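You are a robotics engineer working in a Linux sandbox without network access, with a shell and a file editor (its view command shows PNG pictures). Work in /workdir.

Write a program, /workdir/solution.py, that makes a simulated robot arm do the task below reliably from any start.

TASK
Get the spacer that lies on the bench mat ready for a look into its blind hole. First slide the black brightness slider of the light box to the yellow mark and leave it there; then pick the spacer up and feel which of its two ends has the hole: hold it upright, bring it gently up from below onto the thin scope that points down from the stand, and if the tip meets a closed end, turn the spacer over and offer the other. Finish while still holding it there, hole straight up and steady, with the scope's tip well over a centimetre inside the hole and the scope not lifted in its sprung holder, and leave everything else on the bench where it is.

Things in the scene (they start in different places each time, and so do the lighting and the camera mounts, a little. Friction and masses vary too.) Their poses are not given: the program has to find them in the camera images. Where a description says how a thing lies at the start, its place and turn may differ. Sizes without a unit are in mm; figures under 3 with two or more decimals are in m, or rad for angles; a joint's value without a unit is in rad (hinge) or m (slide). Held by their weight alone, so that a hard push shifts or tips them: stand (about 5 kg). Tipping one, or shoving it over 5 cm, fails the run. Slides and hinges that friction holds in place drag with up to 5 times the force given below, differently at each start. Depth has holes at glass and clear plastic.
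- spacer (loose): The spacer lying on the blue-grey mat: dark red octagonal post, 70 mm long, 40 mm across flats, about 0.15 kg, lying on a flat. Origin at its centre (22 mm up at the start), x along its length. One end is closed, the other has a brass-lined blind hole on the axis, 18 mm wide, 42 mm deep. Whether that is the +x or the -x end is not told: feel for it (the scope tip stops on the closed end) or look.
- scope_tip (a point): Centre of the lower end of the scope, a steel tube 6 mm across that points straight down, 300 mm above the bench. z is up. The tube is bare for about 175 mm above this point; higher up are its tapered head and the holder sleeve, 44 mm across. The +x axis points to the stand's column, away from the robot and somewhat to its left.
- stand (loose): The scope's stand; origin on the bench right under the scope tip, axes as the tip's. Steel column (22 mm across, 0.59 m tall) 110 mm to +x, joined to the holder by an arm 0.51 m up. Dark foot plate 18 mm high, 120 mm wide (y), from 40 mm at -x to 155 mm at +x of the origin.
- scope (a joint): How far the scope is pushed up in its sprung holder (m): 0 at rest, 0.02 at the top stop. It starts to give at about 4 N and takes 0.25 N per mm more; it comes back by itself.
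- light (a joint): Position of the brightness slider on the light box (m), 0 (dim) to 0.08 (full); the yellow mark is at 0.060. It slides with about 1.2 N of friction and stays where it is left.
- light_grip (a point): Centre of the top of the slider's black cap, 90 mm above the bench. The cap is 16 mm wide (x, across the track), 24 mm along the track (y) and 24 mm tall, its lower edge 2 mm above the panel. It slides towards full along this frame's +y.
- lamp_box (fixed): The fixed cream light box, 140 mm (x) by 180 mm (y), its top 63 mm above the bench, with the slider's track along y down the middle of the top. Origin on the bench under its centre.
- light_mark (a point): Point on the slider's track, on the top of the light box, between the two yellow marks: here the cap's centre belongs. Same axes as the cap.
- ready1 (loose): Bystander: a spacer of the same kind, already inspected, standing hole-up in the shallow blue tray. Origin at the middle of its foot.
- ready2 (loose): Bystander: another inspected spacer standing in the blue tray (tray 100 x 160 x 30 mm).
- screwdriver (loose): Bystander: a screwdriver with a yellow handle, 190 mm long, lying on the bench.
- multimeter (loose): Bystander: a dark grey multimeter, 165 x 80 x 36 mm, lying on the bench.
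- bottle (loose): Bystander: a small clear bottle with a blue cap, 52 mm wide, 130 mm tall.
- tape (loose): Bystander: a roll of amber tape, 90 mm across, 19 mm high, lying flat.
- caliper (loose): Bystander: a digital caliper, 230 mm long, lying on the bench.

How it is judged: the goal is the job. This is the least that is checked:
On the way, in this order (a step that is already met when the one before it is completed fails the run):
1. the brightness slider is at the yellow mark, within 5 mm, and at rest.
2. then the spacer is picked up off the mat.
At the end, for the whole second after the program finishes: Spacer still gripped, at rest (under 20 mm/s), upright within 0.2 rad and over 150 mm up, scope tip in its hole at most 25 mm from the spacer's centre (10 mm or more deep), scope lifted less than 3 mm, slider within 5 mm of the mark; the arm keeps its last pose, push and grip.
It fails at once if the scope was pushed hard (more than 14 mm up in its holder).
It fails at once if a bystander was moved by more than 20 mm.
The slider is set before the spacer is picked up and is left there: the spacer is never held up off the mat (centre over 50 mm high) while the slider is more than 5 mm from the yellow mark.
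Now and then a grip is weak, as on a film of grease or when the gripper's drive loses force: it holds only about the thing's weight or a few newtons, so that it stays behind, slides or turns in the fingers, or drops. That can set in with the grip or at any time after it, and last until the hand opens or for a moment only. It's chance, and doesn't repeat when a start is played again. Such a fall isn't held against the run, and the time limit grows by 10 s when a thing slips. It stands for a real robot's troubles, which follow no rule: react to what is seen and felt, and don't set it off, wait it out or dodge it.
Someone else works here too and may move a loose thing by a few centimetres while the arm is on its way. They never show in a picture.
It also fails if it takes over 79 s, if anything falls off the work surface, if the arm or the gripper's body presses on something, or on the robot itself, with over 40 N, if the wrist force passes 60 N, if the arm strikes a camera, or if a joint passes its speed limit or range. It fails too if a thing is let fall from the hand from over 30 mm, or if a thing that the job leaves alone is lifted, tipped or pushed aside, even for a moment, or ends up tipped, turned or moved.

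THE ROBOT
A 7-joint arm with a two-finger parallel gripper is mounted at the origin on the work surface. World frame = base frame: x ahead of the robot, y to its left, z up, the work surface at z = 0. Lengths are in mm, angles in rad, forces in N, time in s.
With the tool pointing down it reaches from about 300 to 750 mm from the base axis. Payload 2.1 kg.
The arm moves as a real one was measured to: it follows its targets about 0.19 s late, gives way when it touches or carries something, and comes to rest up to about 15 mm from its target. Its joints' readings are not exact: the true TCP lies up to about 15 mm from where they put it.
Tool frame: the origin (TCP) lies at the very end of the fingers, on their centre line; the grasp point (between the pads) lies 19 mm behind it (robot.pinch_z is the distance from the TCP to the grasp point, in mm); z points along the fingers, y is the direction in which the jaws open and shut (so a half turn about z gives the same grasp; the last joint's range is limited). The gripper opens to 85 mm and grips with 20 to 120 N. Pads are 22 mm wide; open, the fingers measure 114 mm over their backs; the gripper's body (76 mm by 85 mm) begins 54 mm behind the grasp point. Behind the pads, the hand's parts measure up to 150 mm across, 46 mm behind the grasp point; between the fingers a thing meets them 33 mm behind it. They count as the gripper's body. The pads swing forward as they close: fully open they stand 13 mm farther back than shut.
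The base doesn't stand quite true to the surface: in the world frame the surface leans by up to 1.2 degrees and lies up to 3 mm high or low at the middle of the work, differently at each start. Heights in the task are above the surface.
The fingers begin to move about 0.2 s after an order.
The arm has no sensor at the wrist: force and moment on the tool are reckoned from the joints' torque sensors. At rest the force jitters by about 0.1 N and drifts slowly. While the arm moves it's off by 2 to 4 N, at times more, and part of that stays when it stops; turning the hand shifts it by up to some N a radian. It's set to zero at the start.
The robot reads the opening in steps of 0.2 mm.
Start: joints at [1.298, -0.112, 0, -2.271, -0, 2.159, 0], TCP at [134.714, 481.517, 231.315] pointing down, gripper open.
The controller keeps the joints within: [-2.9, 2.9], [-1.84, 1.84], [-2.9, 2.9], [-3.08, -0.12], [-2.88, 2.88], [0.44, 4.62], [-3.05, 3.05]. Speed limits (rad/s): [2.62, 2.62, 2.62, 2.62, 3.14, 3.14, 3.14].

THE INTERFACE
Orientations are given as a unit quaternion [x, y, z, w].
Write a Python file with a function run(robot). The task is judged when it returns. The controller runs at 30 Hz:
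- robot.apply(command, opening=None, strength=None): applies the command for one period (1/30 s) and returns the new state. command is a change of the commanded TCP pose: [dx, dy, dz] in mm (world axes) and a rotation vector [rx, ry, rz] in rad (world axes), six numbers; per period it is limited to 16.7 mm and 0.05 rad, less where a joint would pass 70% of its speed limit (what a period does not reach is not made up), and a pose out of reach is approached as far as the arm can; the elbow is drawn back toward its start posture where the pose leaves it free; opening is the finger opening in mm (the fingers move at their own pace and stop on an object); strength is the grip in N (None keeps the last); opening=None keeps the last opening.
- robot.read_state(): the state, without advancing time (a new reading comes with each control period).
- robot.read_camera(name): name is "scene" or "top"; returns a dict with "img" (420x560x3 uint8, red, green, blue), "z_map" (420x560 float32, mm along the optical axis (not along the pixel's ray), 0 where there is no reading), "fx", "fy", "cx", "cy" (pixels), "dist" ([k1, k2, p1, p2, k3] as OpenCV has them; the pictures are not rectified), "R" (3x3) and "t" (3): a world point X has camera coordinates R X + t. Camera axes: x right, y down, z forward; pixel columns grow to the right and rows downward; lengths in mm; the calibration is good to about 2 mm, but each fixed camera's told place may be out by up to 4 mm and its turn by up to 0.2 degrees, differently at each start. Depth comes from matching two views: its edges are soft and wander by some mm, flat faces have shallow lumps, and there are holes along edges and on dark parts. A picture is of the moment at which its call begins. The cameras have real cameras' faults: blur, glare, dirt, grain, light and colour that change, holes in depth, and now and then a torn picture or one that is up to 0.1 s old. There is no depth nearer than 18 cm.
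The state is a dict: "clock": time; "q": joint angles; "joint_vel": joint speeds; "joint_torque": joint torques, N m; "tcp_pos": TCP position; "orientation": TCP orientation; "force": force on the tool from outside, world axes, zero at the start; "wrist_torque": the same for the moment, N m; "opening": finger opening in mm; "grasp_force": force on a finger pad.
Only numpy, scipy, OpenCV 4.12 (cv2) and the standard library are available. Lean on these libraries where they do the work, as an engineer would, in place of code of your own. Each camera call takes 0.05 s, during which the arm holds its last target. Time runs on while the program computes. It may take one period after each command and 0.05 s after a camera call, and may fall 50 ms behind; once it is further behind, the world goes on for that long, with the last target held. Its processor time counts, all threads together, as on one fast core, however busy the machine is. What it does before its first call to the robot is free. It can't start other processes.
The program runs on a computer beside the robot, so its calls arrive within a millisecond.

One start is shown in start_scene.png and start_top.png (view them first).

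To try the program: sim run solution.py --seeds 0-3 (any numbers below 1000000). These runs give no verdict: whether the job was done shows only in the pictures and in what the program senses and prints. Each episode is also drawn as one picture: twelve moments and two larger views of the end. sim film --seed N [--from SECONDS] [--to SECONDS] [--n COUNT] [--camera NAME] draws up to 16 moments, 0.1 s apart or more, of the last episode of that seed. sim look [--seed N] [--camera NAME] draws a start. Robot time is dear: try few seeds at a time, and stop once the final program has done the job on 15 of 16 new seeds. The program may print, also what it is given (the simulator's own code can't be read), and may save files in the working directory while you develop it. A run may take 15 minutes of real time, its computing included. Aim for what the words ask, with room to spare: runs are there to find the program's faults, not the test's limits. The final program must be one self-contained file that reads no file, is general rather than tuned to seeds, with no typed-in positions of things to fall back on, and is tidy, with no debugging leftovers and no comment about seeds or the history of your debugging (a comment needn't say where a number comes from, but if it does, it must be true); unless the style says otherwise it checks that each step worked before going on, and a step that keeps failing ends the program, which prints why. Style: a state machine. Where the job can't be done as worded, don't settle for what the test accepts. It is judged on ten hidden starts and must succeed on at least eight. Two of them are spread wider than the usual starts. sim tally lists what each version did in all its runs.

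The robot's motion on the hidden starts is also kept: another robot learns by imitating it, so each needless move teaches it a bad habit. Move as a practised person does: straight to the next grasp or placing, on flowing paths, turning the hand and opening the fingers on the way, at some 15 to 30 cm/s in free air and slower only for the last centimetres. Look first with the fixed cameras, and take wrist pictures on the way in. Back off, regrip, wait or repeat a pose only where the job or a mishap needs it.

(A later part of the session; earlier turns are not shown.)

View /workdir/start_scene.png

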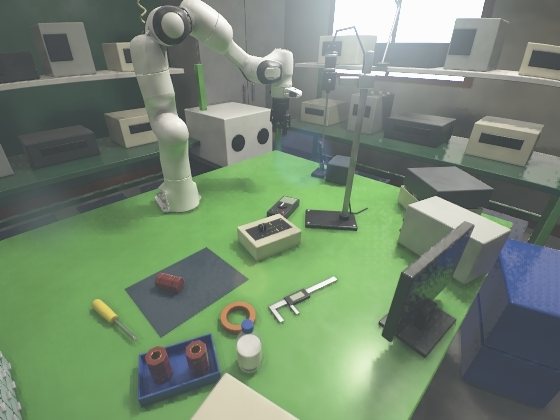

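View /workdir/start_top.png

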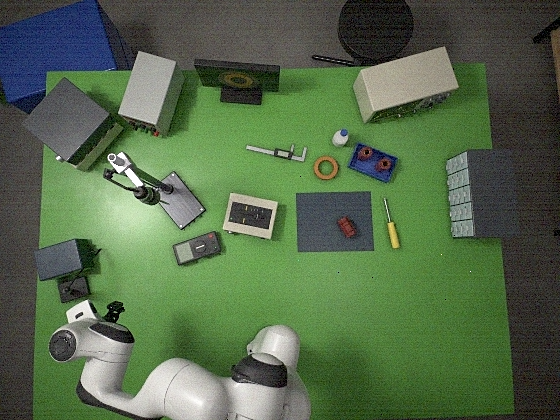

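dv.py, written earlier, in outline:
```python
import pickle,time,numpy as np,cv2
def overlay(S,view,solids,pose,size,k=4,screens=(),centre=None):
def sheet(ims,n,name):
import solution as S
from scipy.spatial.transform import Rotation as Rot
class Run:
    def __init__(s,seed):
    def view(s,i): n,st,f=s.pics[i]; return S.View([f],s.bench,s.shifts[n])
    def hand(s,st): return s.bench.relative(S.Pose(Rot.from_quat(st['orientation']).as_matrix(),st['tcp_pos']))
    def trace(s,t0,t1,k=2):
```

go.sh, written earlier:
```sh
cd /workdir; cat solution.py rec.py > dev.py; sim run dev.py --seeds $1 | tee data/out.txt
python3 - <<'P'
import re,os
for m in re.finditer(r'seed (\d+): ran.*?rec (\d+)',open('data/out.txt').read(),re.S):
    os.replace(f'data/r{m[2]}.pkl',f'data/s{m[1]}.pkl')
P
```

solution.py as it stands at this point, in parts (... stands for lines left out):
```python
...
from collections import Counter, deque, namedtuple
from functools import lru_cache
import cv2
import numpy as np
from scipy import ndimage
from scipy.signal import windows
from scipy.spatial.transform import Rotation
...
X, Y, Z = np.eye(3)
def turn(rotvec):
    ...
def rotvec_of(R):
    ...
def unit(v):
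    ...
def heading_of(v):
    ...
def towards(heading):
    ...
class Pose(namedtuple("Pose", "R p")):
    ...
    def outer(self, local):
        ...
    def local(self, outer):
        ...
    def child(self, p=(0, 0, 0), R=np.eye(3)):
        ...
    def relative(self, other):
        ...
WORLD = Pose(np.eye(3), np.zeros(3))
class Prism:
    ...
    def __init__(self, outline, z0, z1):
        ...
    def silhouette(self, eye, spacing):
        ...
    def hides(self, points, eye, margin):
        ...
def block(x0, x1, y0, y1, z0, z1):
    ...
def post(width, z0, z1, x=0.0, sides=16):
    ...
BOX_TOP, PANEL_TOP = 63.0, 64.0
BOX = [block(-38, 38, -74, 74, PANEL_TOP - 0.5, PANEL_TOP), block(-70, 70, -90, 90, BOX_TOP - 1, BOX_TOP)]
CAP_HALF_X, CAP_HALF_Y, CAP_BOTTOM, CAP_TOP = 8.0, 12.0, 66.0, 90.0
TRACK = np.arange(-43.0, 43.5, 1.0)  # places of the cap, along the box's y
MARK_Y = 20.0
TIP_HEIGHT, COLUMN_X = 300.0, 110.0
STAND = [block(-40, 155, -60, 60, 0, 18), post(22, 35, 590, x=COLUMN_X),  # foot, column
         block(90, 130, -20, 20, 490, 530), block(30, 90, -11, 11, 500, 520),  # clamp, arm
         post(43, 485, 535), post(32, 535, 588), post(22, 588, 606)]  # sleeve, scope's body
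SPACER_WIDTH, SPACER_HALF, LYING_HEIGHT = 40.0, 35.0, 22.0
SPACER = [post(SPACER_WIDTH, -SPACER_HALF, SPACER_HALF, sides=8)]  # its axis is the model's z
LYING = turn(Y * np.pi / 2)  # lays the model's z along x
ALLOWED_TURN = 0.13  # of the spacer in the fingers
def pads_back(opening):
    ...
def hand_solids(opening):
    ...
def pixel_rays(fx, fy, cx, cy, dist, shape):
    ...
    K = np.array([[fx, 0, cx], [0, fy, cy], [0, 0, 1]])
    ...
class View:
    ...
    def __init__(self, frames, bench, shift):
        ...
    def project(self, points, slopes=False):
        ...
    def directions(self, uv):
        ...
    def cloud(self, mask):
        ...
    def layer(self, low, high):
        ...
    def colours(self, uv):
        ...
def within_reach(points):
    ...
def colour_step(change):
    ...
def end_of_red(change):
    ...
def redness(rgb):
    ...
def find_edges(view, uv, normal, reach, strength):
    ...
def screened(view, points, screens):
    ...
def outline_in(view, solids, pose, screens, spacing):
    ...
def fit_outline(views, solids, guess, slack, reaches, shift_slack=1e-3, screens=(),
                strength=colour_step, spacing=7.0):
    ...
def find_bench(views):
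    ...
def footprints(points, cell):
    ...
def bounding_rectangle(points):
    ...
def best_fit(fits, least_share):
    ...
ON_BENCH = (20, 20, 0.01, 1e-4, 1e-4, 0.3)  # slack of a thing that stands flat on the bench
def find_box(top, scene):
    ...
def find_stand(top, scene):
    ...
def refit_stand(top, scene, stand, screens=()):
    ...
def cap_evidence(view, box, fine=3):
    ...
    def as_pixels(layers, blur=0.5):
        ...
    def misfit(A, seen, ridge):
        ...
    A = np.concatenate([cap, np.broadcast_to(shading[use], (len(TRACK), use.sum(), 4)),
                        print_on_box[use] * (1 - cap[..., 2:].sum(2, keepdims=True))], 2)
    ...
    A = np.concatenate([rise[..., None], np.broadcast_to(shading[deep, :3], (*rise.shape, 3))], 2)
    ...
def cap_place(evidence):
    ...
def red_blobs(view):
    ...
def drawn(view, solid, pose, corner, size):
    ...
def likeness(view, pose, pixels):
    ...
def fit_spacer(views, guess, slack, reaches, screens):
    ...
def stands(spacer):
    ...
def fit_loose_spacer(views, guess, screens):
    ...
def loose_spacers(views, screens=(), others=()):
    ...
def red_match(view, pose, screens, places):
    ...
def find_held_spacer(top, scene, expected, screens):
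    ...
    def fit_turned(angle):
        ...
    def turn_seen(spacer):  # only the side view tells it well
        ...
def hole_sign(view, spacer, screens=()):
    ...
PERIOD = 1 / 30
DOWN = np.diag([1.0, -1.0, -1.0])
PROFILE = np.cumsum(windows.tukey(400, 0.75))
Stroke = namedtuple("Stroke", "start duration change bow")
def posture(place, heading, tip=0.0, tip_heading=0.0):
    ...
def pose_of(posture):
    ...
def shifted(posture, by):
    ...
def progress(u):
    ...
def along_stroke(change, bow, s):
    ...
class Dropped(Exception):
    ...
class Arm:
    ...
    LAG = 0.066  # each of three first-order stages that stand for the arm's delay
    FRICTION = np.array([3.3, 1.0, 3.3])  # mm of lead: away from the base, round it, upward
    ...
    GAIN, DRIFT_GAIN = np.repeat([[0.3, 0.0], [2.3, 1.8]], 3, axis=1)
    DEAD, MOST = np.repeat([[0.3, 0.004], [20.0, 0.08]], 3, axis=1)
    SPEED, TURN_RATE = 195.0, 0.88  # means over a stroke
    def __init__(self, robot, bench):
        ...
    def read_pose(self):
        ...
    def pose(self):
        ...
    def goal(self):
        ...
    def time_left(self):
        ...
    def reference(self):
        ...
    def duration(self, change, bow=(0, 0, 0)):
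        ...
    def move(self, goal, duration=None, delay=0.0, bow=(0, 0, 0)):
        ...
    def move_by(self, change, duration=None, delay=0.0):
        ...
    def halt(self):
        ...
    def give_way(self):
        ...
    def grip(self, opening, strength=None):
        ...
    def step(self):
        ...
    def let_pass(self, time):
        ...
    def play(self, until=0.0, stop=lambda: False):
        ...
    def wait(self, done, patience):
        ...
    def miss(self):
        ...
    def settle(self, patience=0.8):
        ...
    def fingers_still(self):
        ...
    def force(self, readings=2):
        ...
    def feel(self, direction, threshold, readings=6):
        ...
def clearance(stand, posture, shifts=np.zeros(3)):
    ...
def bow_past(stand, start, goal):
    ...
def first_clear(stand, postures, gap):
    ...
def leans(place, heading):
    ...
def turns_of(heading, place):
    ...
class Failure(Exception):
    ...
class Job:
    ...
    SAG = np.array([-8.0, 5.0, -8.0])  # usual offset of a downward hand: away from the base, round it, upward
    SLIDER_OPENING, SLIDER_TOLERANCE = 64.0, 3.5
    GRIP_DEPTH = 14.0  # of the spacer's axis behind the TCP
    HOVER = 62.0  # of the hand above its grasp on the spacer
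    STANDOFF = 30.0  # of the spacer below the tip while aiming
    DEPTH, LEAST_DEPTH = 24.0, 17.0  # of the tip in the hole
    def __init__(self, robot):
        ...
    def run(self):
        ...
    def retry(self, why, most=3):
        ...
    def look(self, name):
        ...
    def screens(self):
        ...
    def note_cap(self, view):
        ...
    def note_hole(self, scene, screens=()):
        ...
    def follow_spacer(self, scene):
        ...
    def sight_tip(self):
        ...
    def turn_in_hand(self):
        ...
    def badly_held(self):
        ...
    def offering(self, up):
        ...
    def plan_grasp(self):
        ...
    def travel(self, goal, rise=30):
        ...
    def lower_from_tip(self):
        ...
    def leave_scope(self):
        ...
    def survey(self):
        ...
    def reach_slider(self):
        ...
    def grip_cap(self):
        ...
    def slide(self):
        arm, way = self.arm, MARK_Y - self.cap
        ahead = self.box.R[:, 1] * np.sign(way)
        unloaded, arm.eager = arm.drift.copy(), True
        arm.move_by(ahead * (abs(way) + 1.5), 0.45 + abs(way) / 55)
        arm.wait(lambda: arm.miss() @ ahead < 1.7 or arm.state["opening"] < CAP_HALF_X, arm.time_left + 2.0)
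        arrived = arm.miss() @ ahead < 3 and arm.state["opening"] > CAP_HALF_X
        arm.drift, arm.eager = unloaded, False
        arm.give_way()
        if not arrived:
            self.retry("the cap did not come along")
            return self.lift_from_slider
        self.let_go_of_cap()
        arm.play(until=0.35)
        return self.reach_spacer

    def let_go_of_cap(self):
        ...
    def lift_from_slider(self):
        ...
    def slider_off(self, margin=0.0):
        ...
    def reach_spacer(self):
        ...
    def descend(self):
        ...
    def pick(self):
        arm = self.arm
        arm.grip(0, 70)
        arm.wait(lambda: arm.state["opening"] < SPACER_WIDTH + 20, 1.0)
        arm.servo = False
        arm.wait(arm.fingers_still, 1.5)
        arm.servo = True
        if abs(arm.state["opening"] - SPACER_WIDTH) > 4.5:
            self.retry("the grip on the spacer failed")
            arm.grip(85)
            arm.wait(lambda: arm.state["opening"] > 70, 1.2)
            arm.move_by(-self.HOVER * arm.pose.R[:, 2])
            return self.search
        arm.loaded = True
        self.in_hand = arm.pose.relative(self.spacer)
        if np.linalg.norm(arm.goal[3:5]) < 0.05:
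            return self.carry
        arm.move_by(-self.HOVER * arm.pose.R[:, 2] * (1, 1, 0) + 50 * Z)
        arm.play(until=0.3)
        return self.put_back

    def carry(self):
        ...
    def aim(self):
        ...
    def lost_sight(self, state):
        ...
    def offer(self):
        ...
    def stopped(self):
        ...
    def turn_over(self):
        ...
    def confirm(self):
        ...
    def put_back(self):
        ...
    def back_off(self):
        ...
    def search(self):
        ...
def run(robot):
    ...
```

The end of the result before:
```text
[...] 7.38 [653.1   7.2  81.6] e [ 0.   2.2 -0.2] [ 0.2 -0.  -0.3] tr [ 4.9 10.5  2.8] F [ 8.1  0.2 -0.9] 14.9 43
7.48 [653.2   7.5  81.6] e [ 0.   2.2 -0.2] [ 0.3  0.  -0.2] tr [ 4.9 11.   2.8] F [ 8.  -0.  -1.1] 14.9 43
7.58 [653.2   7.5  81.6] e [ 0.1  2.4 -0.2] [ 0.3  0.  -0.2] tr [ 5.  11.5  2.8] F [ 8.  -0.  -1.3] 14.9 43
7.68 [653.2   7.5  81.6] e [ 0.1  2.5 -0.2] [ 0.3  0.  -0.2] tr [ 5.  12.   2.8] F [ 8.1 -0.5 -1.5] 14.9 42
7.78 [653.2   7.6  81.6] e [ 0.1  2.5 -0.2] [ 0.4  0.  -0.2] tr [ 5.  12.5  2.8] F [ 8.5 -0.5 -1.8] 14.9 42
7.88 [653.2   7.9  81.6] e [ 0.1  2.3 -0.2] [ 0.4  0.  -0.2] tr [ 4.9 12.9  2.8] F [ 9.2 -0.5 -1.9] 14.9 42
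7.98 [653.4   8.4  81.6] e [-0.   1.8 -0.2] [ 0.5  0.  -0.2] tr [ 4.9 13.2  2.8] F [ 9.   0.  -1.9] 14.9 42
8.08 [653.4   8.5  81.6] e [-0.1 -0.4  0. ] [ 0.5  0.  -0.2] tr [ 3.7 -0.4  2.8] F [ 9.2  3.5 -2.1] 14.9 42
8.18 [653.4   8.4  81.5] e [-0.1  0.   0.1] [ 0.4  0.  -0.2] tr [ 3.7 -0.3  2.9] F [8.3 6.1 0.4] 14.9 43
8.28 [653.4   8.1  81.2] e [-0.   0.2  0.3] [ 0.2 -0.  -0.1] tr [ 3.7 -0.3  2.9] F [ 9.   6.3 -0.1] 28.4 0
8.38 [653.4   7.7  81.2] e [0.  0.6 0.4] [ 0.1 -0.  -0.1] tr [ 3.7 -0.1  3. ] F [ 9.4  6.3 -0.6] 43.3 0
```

```bash
cd /workdir && python3 - <<'P'
s=open('solution.py').read()
s=s.replace("arm.move_by(ahead * (abs(way) + 1.5), 0.45 + abs(way) / 55)","arm.move_by(ahead * (abs(way) + 2.5), 0.45 + abs(way) / 55)  # aim past the mark, and stop at it")
s=s.replace("arm.miss() @ ahead < 1.7 or","arm.miss() @ ahead < 3.2 or").replace("arrived = arm.miss() @ ahead < 3 and","arrived = arm.miss() @ ahead < 4.5 and")
old=s[s.index("        arm.grip(0, 70)\n"):s.index("        arm.loaded = True\n")]
new='''        arm.grip(0, 30)
        arm.wait(lambda: arm.state["opening"] < SPACER_WIDTH + 20, 1.0)
        arm.grip(0, 70)
        arm.servo = False
        arm.wait(arm.fingers_still, 1.5)
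        firm = arm.wait(lambda: arm.state["grasp_force"] > 20, 0.15)
        arm.servo = True
        if not firm or abs(arm.state["opening"] - SPACER_WIDTH) > 4.5:
            self.retry("the grip on the spacer failed")
            on_spacer = abs(arm.state["opening"] - SPACER_WIDTH) <= 4.5
            arm.grip(85)
            arm.wait(lambda: arm.state["opening"] > 65, 1.5)
            if on_spacer:
                return self.pick
            arm.move_by(-self.HOVER * arm.pose.R[:, 2])
            return self.search
'''
s=s.replace(old,new)
s=s.replace('''        if not firm or abs(arm.state["opening"] - SPACER_WIDTH) > 4.5:
            self.retry("the grip on the spacer failed")
            on_spacer = abs(arm.state["opening"] - SPACER_WIDTH) <= 4.5
''','''        on_spacer = abs(arm.state["opening"] - SPACER_WIDTH) < 4.5
        if not (firm and on_spacer):
            self.retry("the grip on the spacer is weak" if on_spacer else "the fingers missed the spacer")
''')
open('solution.py','w').write(s)
P
bash go.sh 7,8
```

```text
seed 7: ran (19.96 s, 0.12 s of it while the program computed)
  peaks (forces smoothed over 0.04 s; joint_speed as a share of its limit): {'wrist_N': 13.57, 'joint_speed': 0.56}
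  printed:
      0.0 s  survey
      0.4 s  reach_slider
      4.6 s  grip_cap
      5.6 s  slide
      7.3 s  reach_spacer
      9.3 s  descend
     10.8 s  pick
     11.4 s  carry
     11.4 s  aim
          way [ 1.5  3.5 31.3] in hand [  3.4  -1.1 -14.7] turn 0.00 top 1.0 off [-9.2  3.8 -7.2]
     15.2 s  offer
     18.5 s  confirm
          way [  1.6   0.6 -21.6] in hand [  2.8  -0.9 -14.2] turn -0.00 top 1.0 off [-9.2  3.8 -7.2]
    done: the tip is 22 mm deep in the hole and 1.7 mm off its axis; the slider is +1.2 mm from the mark
    rec 545105
seed 8: ran (20.78 s, 0.15 s of it while the program computed)
  peaks (forces smoothed over 0.04 s; joint_speed as a share of its limit): {'wrist_N': 10.95, 'joint_speed': 0.59}; upsets: ['spacer was moved 16 mm at 9.5 s']
  printed:
      0.0 s  survey
      0.5 s  reach_slider
      5.2 s  grip_cap
      6.1 s  slide
      8.2 s  reach_spacer
     10.0 s  descend
     11.4 s  pick
     12.1 s  carry
     12.1 s  aim
          way [ 3.   1.  35.7] in hand [ -0.8   4.  -11.4] turn -0.01 top 1.0 off [-8.   4.4 -7.7]
     16.0 s  offer
     19.4 s  confirm
          way [ -1.1   2.5 -21.4] in hand [ -0.    2.3 -11.8] turn -0.01 top 1.0 off [-8.   4.4 -7.7]
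    done: the tip is 21 mm deep in the hole and 2.7 mm off its axis; the slider is -0.1 mm from the mark
    rec 536245
seed 7 drawn, picture: /workdir/pics/film_23_7.png
seed 8 drawn, picture: /workdir/pics/film_23_8.png
2 run
```

```bash
cd /workdir && python3 -c "
from dv import *
Run(7).trace(11.1,11.5,1)
Run(7).trace(14.4,18.7,3)
Run(8).trace(11.8,12.2,1)
Run(8).trace(15.9,19.5,3)
"
```

```text
11.12 [ 424.7 -336.9   14.9] e [ 0.4 -1.4 -1. ] [-0.4 -0.2  0.4] tr [ 5.5 -3.9  1.5] F [-3.1 -2.8  0.2] 68.2 0
11.16 [ 424.9 -337.    15. ] e [ 0.1 -1.1 -1.3] [-0.4 -0.2  0.5] tr [ 5.4 -3.9  1.3] F [-3.1 -2.8  0.4] 63.4 0
11.19 [ 425.1 -337.1   15. ] e [-0.2 -0.9 -1.4] [-0.4 -0.1  0.5] tr [ 5.3 -3.9  1.2] F [-3.1 -2.7  0.2] 58.6 0
11.22 [ 425.1 -337.1   15. ] e [-0.3 -0.9 -1.5] [-0.4 -0.1  0.5] tr [ 5.3 -3.9  1.2] F [-3.2 -2.8  0.1] 53.5 0
11.26 [ 425.1 -337.    15. ] e [-0.4 -0.9 -1.5] [-0.5 -0.1  0.5] tr [ 5.3 -3.9  1.2] F [-4.4 -2.9  0.7] 48.5 1
11.29 [ 425.1 -337.    14.9] e [-0.4 -0.9 -1.4] [-0.5 -0.   0.5] tr [ 5.3 -3.9  1.2] F [-2.9 -3.2 -0. ] 43.5 0
11.32 [ 425.2 -337.1   15. ] e [-0.4 -0.9 -1.4] [-0.5 -0.   0.6] tr [ 5.3 -3.9  1.2] F [-10.4   3.1  32.3] 38.9 69
11.36 [ 426.  -337.6   16. ] e [-0.5 -0.8 -1.5] [-0.5  0.   0.6] tr [ 5.3 -3.9  1.2] F [-2.2 -4.  -0.4] 38.6 72
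11.39 [ 426.3 -337.7   16.1] e [-1.2 -0.4 -2.4] [-0.5  0.2  0.6] tr [ 5.3 -3.9  1.2] F [-1.4 -4.5 -1.7] 38.6 72
11.43 [ 426.3 -337.5   15.9] e [-1.6 -0.3 -2.6] [-0.5  0.2  0.6] tr [ 5.3 -3.9  1.2] F [-2.5 -4.3 -1.6] 38.6 72
11.46 [ 426.2 -337.3   15.6] e [-1.6 -0.5 -2.4] [-0.6  0.2  0.6] tr [ 4.9 -3.8  0.8] F [-2.1 -4.2 -2. ] 38.6 72
11.49 [ 426.2 -337.    15.3] e [-1.5 -0.7 -2.1] [-0.6  0.2  0.6] tr [ 4.8 -3.9  0.8] F [-1.7 -4.2 -1.3] 38.6 72
14.46 [564.9 170.1 225.9] e [-0.4  1.  -0.3] [ 0.5 -1.9 -0.8] tr [ 4.1 -3.3  1.6] F [-0.7 -4.8 -2.4] 38.6 73
14.56 [566.1 188.  226.8] e [0.9 0.9 0.8] [ 0.6 -1.8 -0.9] tr [ 4.5 -3.3  1.9] F [-1.7 -4.6 -2.4] 38.6 73
14.66 [566.7 202.2 227.5] e [2.4 1.  1.8] [ 0.7 -1.7 -1. ] tr [ 4.9 -3.3  2.2] F [-2.6 -3.8 -3.3] 38.6 73
14.76 [568.  212.8 228.3] e [3.  1.3 2.4] [ 0.8 -1.6 -1. ] tr [ 5.2 -3.2  2.4] F [-1.6 -4.2 -2.3] 38.6 73
14.86 [569.6 220.2 229. ] e [2.6 1.8 2.6] [ 0.9 -1.4 -1. ] tr [ 5.1 -3.   2.5] F [-1.5 -5.5 -1.6] 38.6 73
14.96 [571.1 224.7 229.2] e [1.7 2.3 2.9] [ 0.9 -1.2 -0.9] tr [ 4.9 -2.8  2.8] F [-0.7 -5.5 -2.7] 38.6 73
15.06 [571.9 226.9 228.8] e [1.1 2.8 3.5] [ 1.  -1.  -0.9] tr [ 4.8 -2.4  3.3] F [-1.4 -4.5 -2.1] 38.6 73
15.26 [572.1 227.5 228.3] e [1.  4.  4.5] [ 1.  -0.7 -0.8] tr [ 4.9 -1.4  4.3] F [-1.5 -5.  -2.2] 38.6 73
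15.36 [572.3 227.5 228.8] e [0.9 4.1 4.2] [ 1.  -0.6 -0.8] tr [ 5.  -0.5  5.1] F [-1.5 -5.3 -2.1] 38.6 73
15.46 [572.8 227.4 229.6] e [0.5 4.2 3.5] [ 0.9 -0.5 -0.7] tr [5.  0.4 5.7] F [-1.7 -4.9 -1.9] 38.6 73
15.56 [573.3 227.5 230.5] e [0.  4.  2.9] [ 0.7 -0.4 -0.6] tr [4.9 1.2 6.2] F [-2.1 -5.  -1.6] 38.6 73
15.66 [573.7 228.  231.4] e [-0.3  3.4  2.6] [ 0.6 -0.4 -0.5] tr [4.7 1.8 6.6] F [-2.1 -5.5 -1.7] 38.6 73
15.76 [574.1 228.6 232.2] e [-0.6  2.6  2.9] [ 0.4 -0.3 -0.4] tr [4.6 2.1 7.3] F [-2.5 -5.  -1.9] 38.6 73
15.86 [574.5 229.2 233.4] e [-1.   1.8  3.6] [ 0.2 -0.3 -0.4] tr [4.4 2.3 8.2] F [-2.6 -4.  -1.8] 38.6 73
15.96 [575.  229.6 235.5] e [-1.4  1.3  4.2] [ 0.2 -0.1 -0.3] tr [4.  2.4 9.2] F [-2.2 -4.3 -1.7] 38.6 73
16.06 [575.7 229.9 239.1] e [-2.1  1.   3.8] [ 0.2  0.2 -0.3] tr [ 3.5  2.5 10. ] F [-2.3 -5.3 -1.9] 38.6 73
16.16 [576.5 230.2 243.8] e [-2.8  0.7  2.7] [ 0.3  0.7 -0.3] tr [ 2.7  2.6 10.3] F [-2.6 -3.5 -1.9] 38.6 73
16.26 [577.1 230.8 248.8] e [-3.5  0.2  1.1] [ 0.3  1.1 -0.3] tr [ 1.8  2.4 10.1] F [-2.  -3.4 -2.3] 38.6 73
16.36 [577.5 231.5 253.8] e [-4.  -0.5 -0.4] [ 0.3  1.4 -0.4] tr [0.9 2.2 9.7] F [-1.7 -4.3 -1.8] 38.6 73
16.46 [577.2 232.1 258. ] e [-4.  -1.1 -1.7] [ 0.1  1.4 -0.5] tr [-0.   1.9  9.1] F [-1.4 -3.9 -2. ] 38.6 73
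16.56 [576.  232.6 259.9] e [-3.1 -1.6 -2.7] [ 0.   1.4 -0.6] tr [-0.5  1.5  8.3] F [-1.7 -3.7 -1.7] 38.6 73
16.66 [574.5 232.8 259.2] e [-1.5 -2.  -2.1] [ 0.   1.3 -0.6] tr [-0.4  1.   8. ] F [-1.9 -4.  -1.7] 38.6 73
16.76 [573.2 232.5 257.5] e [-0.2 -1.8 -0.2] [ 0.   1.  -0.6] tr [-0.1  0.7  8.4] F [-1.8 -3.8 -2.6] 38.6 73
16.86 [572.8 231.9 256.6] e [ 0.6 -1.3  1.1] [-0.   0.8 -0.5] tr [0.2 0.5 8.9] F [-1.3 -4.3 -2.5] 38.6 73
16.96 [573.  231.5 256.6] e [ 0.5 -0.8  1.4] [-0.1  0.7 -0.4] tr [0.2 0.6 9.3] F [-1.4 -4.5 -2.4] 38.6 73
17.06 [573.3 231.3 257.4] e [ 0.2 -0.5  1.2] [-0.2  0.5 -0.4] tr [0.1 0.6 9.4] F [-1.4 -4.6 -3.1] 38.6 73
17.16 [573.6 231.3 259.3] e [-0.1 -0.5  0.2] [-0.3  0.5 -0.4] tr [0.1 0.5 9.2] F [-1.8 -4.7 -2.9] 38.6 73
17.26 [573.9 231.5 261.7] e [-0.4 -0.6 -0.9] [-0.3  0.4 -0.4] tr [-0.1  0.4  8.8] F [-1.4 -4.4 -2.6] 38.6 73
17.36 [574.2 231.6 264.1] e [-0.7 -0.8 -1.5] [-0.3  0.4 -0.4] tr [-0.2  0.3  8.4] F [-2.1 -4.3 -2.5] 38.6 73
17.46 [574.2 231.6 266.4] e [-0.8 -0.8 -1.7] [-0.3  0.4 -0.4] tr [-0.4  0.2  8. ] F [-1.9 -4.4 -2.8] 38.6 73
17.56 [574.2 231.5 268.6] e [-0.8 -0.8 -1.5] [-0.2  0.3 -0.3] tr [-0.5  0.1  7.8] F [-1.5 -4.1 -2.6] 38.6 73
17.66 [574.  231.4 270.8] e [-0.7 -0.6 -1.1] [-0.2  0.3 -0.3] tr [-0.5  0.   7.7] F [-1.4 -3.9 -2.4] 38.6 73
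17.76 [574.  231.3 273.1] e [-0.6 -0.5 -0.7] [-0.2  0.3 -0.3] tr [-0.6 -0.   7.7] F [-1.6 -4.1 -2.8] 38.6 73
17.86 [573.9 231.2 275.5] e [-0.5 -0.4 -0.5] [-0.2  0.2 -0.3] tr [-0.6 -0.   7.7] F [-2.  -3.5 -3. ] 38.6 73
17.96 [573.9 231.2 278. ] e [-0.5 -0.4 -0.5] [-0.2  0.2 -0.3] tr [-0.7 -0.   7.6] F [-2.3 -3.4 -2.3] 38.6 73
18.06 [573.9 231.2 280.4] e [-0.5 -0.4 -0.6] [-0.2  0.2 -0.2] tr [-0.7 -0.   7.5] F [-2.5 -3.7 -1.6] 38.6 73
18.16 [573.8 231.2 282.4] e [-0.4 -0.4 -0.9] [-0.2  0.2 -0.2] tr [-0.7 -0.1  7.3] F [-2.7 -3.9 -1.7] 38.6 73
18.26 [573.6 231.2 283.6] e [-0.3 -0.4 -1. ] [-0.1  0.2 -0.2] tr [-0.7 -0.1  7.1] F [-2.5 -4.1 -1.5] 38.6 73
18.36 [573.3 231.2 283.7] e [ 0.  -0.4 -0.7] [-0.1  0.2 -0.2] tr [-0.6 -0.1  7.1] F [-2.5 -4.3 -1.3] 38.6 73
18.46 [572.8 231.  283. ] e [ 0.4 -0.3  0.2] [-0.1  0.2 -0.2] tr [-0.5 -0.1  7.4] F [-2.6 -4.5 -1.9] 38.6 73
18.66 [572.5 230.8 282.3] e [ 0.8 -0.1  1.1] [-0.1  0.1 -0.2] tr [-0.3 -0.   7.8] F [-2.7 -4.5 -1.6] 38.6 73
11.82 [ 489.  -231.3   14.4] e [ 0.1 -0.7 -1.9] [-0.  -0.1  0.6] tr [ 5.7 -2.4  1.4] F [-2.1  5.3 -0.9] 63.4 0
11.85 [ 489.1 -231.4   14.5] e [-0.2 -0.6 -2.1] [-0.  -0.1  0.6] tr [ 5.6 -2.3  1.2] F [-2.1  5.3 -0.8] 58.6 0
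11.88 [ 489.1 -231.4   14.5] e [-0.3 -0.5 -2.2] [-0.  -0.1  0.6] tr [ 5.6 -2.3  1.2] F [-2.2  5.3 -0.8] 53.5 0
11.92 [ 489.1 -231.4   14.5] e [-0.4 -0.5 -2.2] [-0.  -0.1  0.5] tr [ 5.6 -2.3  1.2] F [-2.3  5.3 -1.2] 48.5 0
11.95 [ 489.1 -231.4   14.5] e [-0.3 -0.5 -2.2] [-0.1 -0.1  0.5] tr [ 5.6 -2.3  1.2] F [-2.8  5.3 -0.8] 43.5 0
11.98 [ 489.3 -231.4   14.7] e [-0.4 -0.5 -2.2] [-0.1 -0.1  0.5] tr [ 5.6 -2.3  1.2] F [-13.5   8.4  35.8] 38.6 68
12.02 [ 490.  -231.7   15.8] e [-0.5 -0.5 -2.3] [-0.1 -0.   0.5] tr [ 5.6 -2.3  1.2] F [-2.5  4.9 -1.4] 38.4 72
12.05 [ 490.3 -231.9   16. ] e [-1.2 -0.1 -3.5] [-0.   0.1  0.5] tr [ 5.6 -2.3  1.2] F [-1.9  4.6 -2.3] 38.4 72
12.08 [ 490.2 -231.9   15.8] e [-1.5  0.  -3.7] [-0.   0.1  0.5] tr [ 5.6 -2.3  1.2] F [-3.1  5.  -2.6] 38.4 72
12.12 [ 490.  -231.8   15.5] e [-1.4 -0.  -3.5] [-0.   0.1  0.5] tr [ 5.3 -2.2  0.7] F [-3.1  5.2 -2.4] 38.4 72
12.15 [ 489.8 -231.7   15. ] e [-1.2 -0.1 -3.2] [-0.   0.1  0.5] tr [ 5.3 -2.2  0.6] F [-3.1  4.6 -2.3] 38.4 72
12.18 [ 489.8 -231.6   14.9] e [-1.  -0.2 -2.7] [-0.1  0.   0.5] tr [ 5.3 -2.2  0.5] F [-2.7  4.9 -0.9] 38.4 72
16.08 [501.1 386.3 225.1] e [0.  4.1 5.5] [ 1.5  0.8 -0.7] tr [5.  0.6 4.9] F [5.9 3.  1.2] 38.4 72
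16.18 [501.3 386.4 225.6] e [-0.2  4.2  5.1] [ 1.4  0.7 -0.6] tr [4.9 1.5 5.9] F [5.5 3.  1.2] 38.4 72
16.28 [501.6 386.5 226.4] e [-0.3  3.9  4.4] [ 1.2  0.6 -0.6] tr [4.9 2.3 6.6] F [5.2 2.6 1.3] 38.4 72
16.38 [502.  386.7 227.4] e [-0.2  3.2  3.7] [ 1.   0.5 -0.5] tr [4.9 2.8 7.3] F [4.7 3.  1.4] 38.4 72
16.48 [502.8 387.  228.6] e [-0.2  2.1  3.1] [ 0.8  0.4 -0.5] tr [4.9 3.  7.8] F [4.5 3.2 1.3] 38.4 72
16.58 [503.9 387.3 230.1] e [-0.5  0.9  2.7] [ 0.6  0.3 -0.4] tr [4.8 2.9 8.3] F [4.8 3.5 1.3] 38.4 72
16.68 [504.9 387.6 231.7] e [-1.1 -0.   2.8] [ 0.4  0.2 -0.4] tr [4.5 2.6 8.8] F [5.5 3.2 1.2] 38.4 72
16.78 [505.6 387.7 233.5] e [-1.7 -0.5  3.4] [ 0.2  0.1 -0.4] tr [4.  2.5 9.7] F [4.7 3.9 0.9] 38.4 72
16.88 [506.3 387.7 236.4] e [-2.2 -0.6  3.7] [ 0.1  0.1 -0.3] tr [ 3.5  2.4 10.5] F [4.8 3.3 1. ] 38.4 72
16.98 [507.  387.7 240.7] e [-2.9 -0.6  3. ] [-0.1  0.1 -0.3] tr [ 2.8  2.3 11. ] F [4.1 2.9 0.9] 38.4 72
17.08 [507.8 387.8 245.9] e [-3.7 -0.6  1.5] [-0.2  0.2 -0.3] tr [ 1.8  2.2 11. ] F [5.1 3.5 1.1] 38.4 72
17.18 [508.2 388.3 251.3] e [-4.2 -1.  -0.4] [-0.4  0.3 -0.3] tr [ 0.8  2.  10.4] F [4.4 4.  1.6] 38.4 72
17.28 [508.1 389.1 256.1] e [-4.3 -1.8 -1.9] [-0.5  0.4 -0.4] tr [-0.2  1.5  9.7] F [4.8 3.8 0.8] 38.4 72
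17.38 [507.2 389.6 259.3] e [-3.6 -2.4 -2.8] [-0.6  0.4 -0.5] tr [-0.8  0.8  9. ] F [5.1 3.5 0.9] 38.4 72
17.48 [505.8 389.3 259.7] e [-2.4 -2.4 -2.8] [-0.6  0.5 -0.5] tr [-1.   0.4  8.4] F [4.9 3.7 1.3] 38.4 72
17.58 [504.7 388.5 257.9] e [-1.1 -1.7 -1. ] [-0.5  0.3 -0.5] tr [-0.9  0.2  8.6] F [4.5 3.8 1.3] 38.4 72
17.68 [504.1 387.6 256.2] e [-0.3 -0.7  1.1] [-0.4  0.1 -0.4] tr [-0.7  0.3  9.3] F [4.1 3.6 0.8] 38.4 72
17.78 [504.2 387.2 255.8] e [-0.2 -0.1  2. ] [-0.3  0.  -0.3] tr [-0.7  0.5  9.9] F [3.9 3.8 0.6] 38.4 72
17.88 [504.4 387.2 256.5] e [-0.5 -0.   2. ] [-0.3  0.1 -0.3] tr [-0.8  0.5 10.3] F [4.4 3.2 0.7] 38.4 72
17.98 [504.6 387.5 258.4] e [-0.6 -0.3  1.1] [-0.4  0.2 -0.3] tr [-0.9  0.4 10.3] F [4.8 3.1 0.7] 38.4 72
18.08 [504.7 387.8 261.3] e [-0.8 -0.6 -0.3] [-0.4  0.2 -0.3] tr [-1.1  0.3  9.9] F [5.1 3.7 0.1] 38.4 72
18.18 [504.8 388.  264.3] e [-0.9 -0.9 -1.6] [-0.5  0.3 -0.3] tr [-1.2  0.1  9.3] F [4.8 4.  0.7] 38.4 72
18.28 [504.7 388.  267.1] e [-0.8 -0.9 -2.1] [-0.5  0.3 -0.4] tr [-1.3 -0.1  8.7] F [5.5 3.6 0.2] 38.4 72
18.38 [504.5 387.8 269.5] e [-0.6 -0.8 -2.1] [-0.6  0.3 -0.4] tr [-1.4 -0.1  8.3] F [ 5.8  3.7 -0.1] 38.4 72
18.48 [504.2 387.6 271.9] e [-0.4 -0.6 -1.9] [-0.6  0.4 -0.4] tr [-1.3 -0.2  8. ] F [5.9 3.2 0.4] 38.4 72
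18.58 [504.  387.5 274.3] e [-0.2 -0.5 -1.7] [-0.7  0.4 -0.4] tr [-1.3 -0.2  7.8] F [6.1 3.5 0.2] 38.4 72
18.68 [504.1 387.5 276.6] e [-0.1 -0.4 -1.4] [-0.6  0.3 -0.4] tr [-1.3 -0.2  7.6] F [ 5.9  3.3 -0.1] 38.4 72
18.78 [504.1 387.5 279. ] e [-0.2 -0.4 -1.1] [-0.6  0.3 -0.4] tr [-1.3 -0.2  7.4] F [5.2 3.5 0.2] 38.4 72
18.88 [504.2 387.5 281.3] e [-0.3 -0.4 -1.1] [-0.5  0.3 -0.3] tr [-1.3 -0.2  7.3] F [4.6 3.8 0.5] 38.4 72
18.98 [504.1 387.6 283.4] e [-0.3 -0.5 -1.2] [-0.4  0.3 -0.3] tr [-1.3 -0.3  7. ] F [4.5 3.8 1. ] 38.4 72
19.08 [503.9 387.5 284.6] e [-0.1 -0.5 -1.3] [-0.3  0.3 -0.3] tr [-1.3 -0.3  6.8] F [4.6 3.5 0.8] 38.4 72
19.18 [503.6 387.4 284.7] e [ 0.2 -0.4 -1. ] [-0.3  0.3 -0.3] tr [-1.2 -0.3  6.7] F [4.2 3.2 1. ] 38.4 72
19.28 [503.2 387.1 283.9] e [ 0.5 -0.2  0. ] [-0.2  0.2 -0.3] tr [-1.  -0.3  6.9] F [4.2 3.6 0.9] 38.4 72
19.48 [502.9 386.8 282.8] e [0.9 0.2 1. ] [-0.2  0.2 -0.3] tr [-0.8 -0.2  7.3] F [4.4 3.7 1.5] 38.4 72
```

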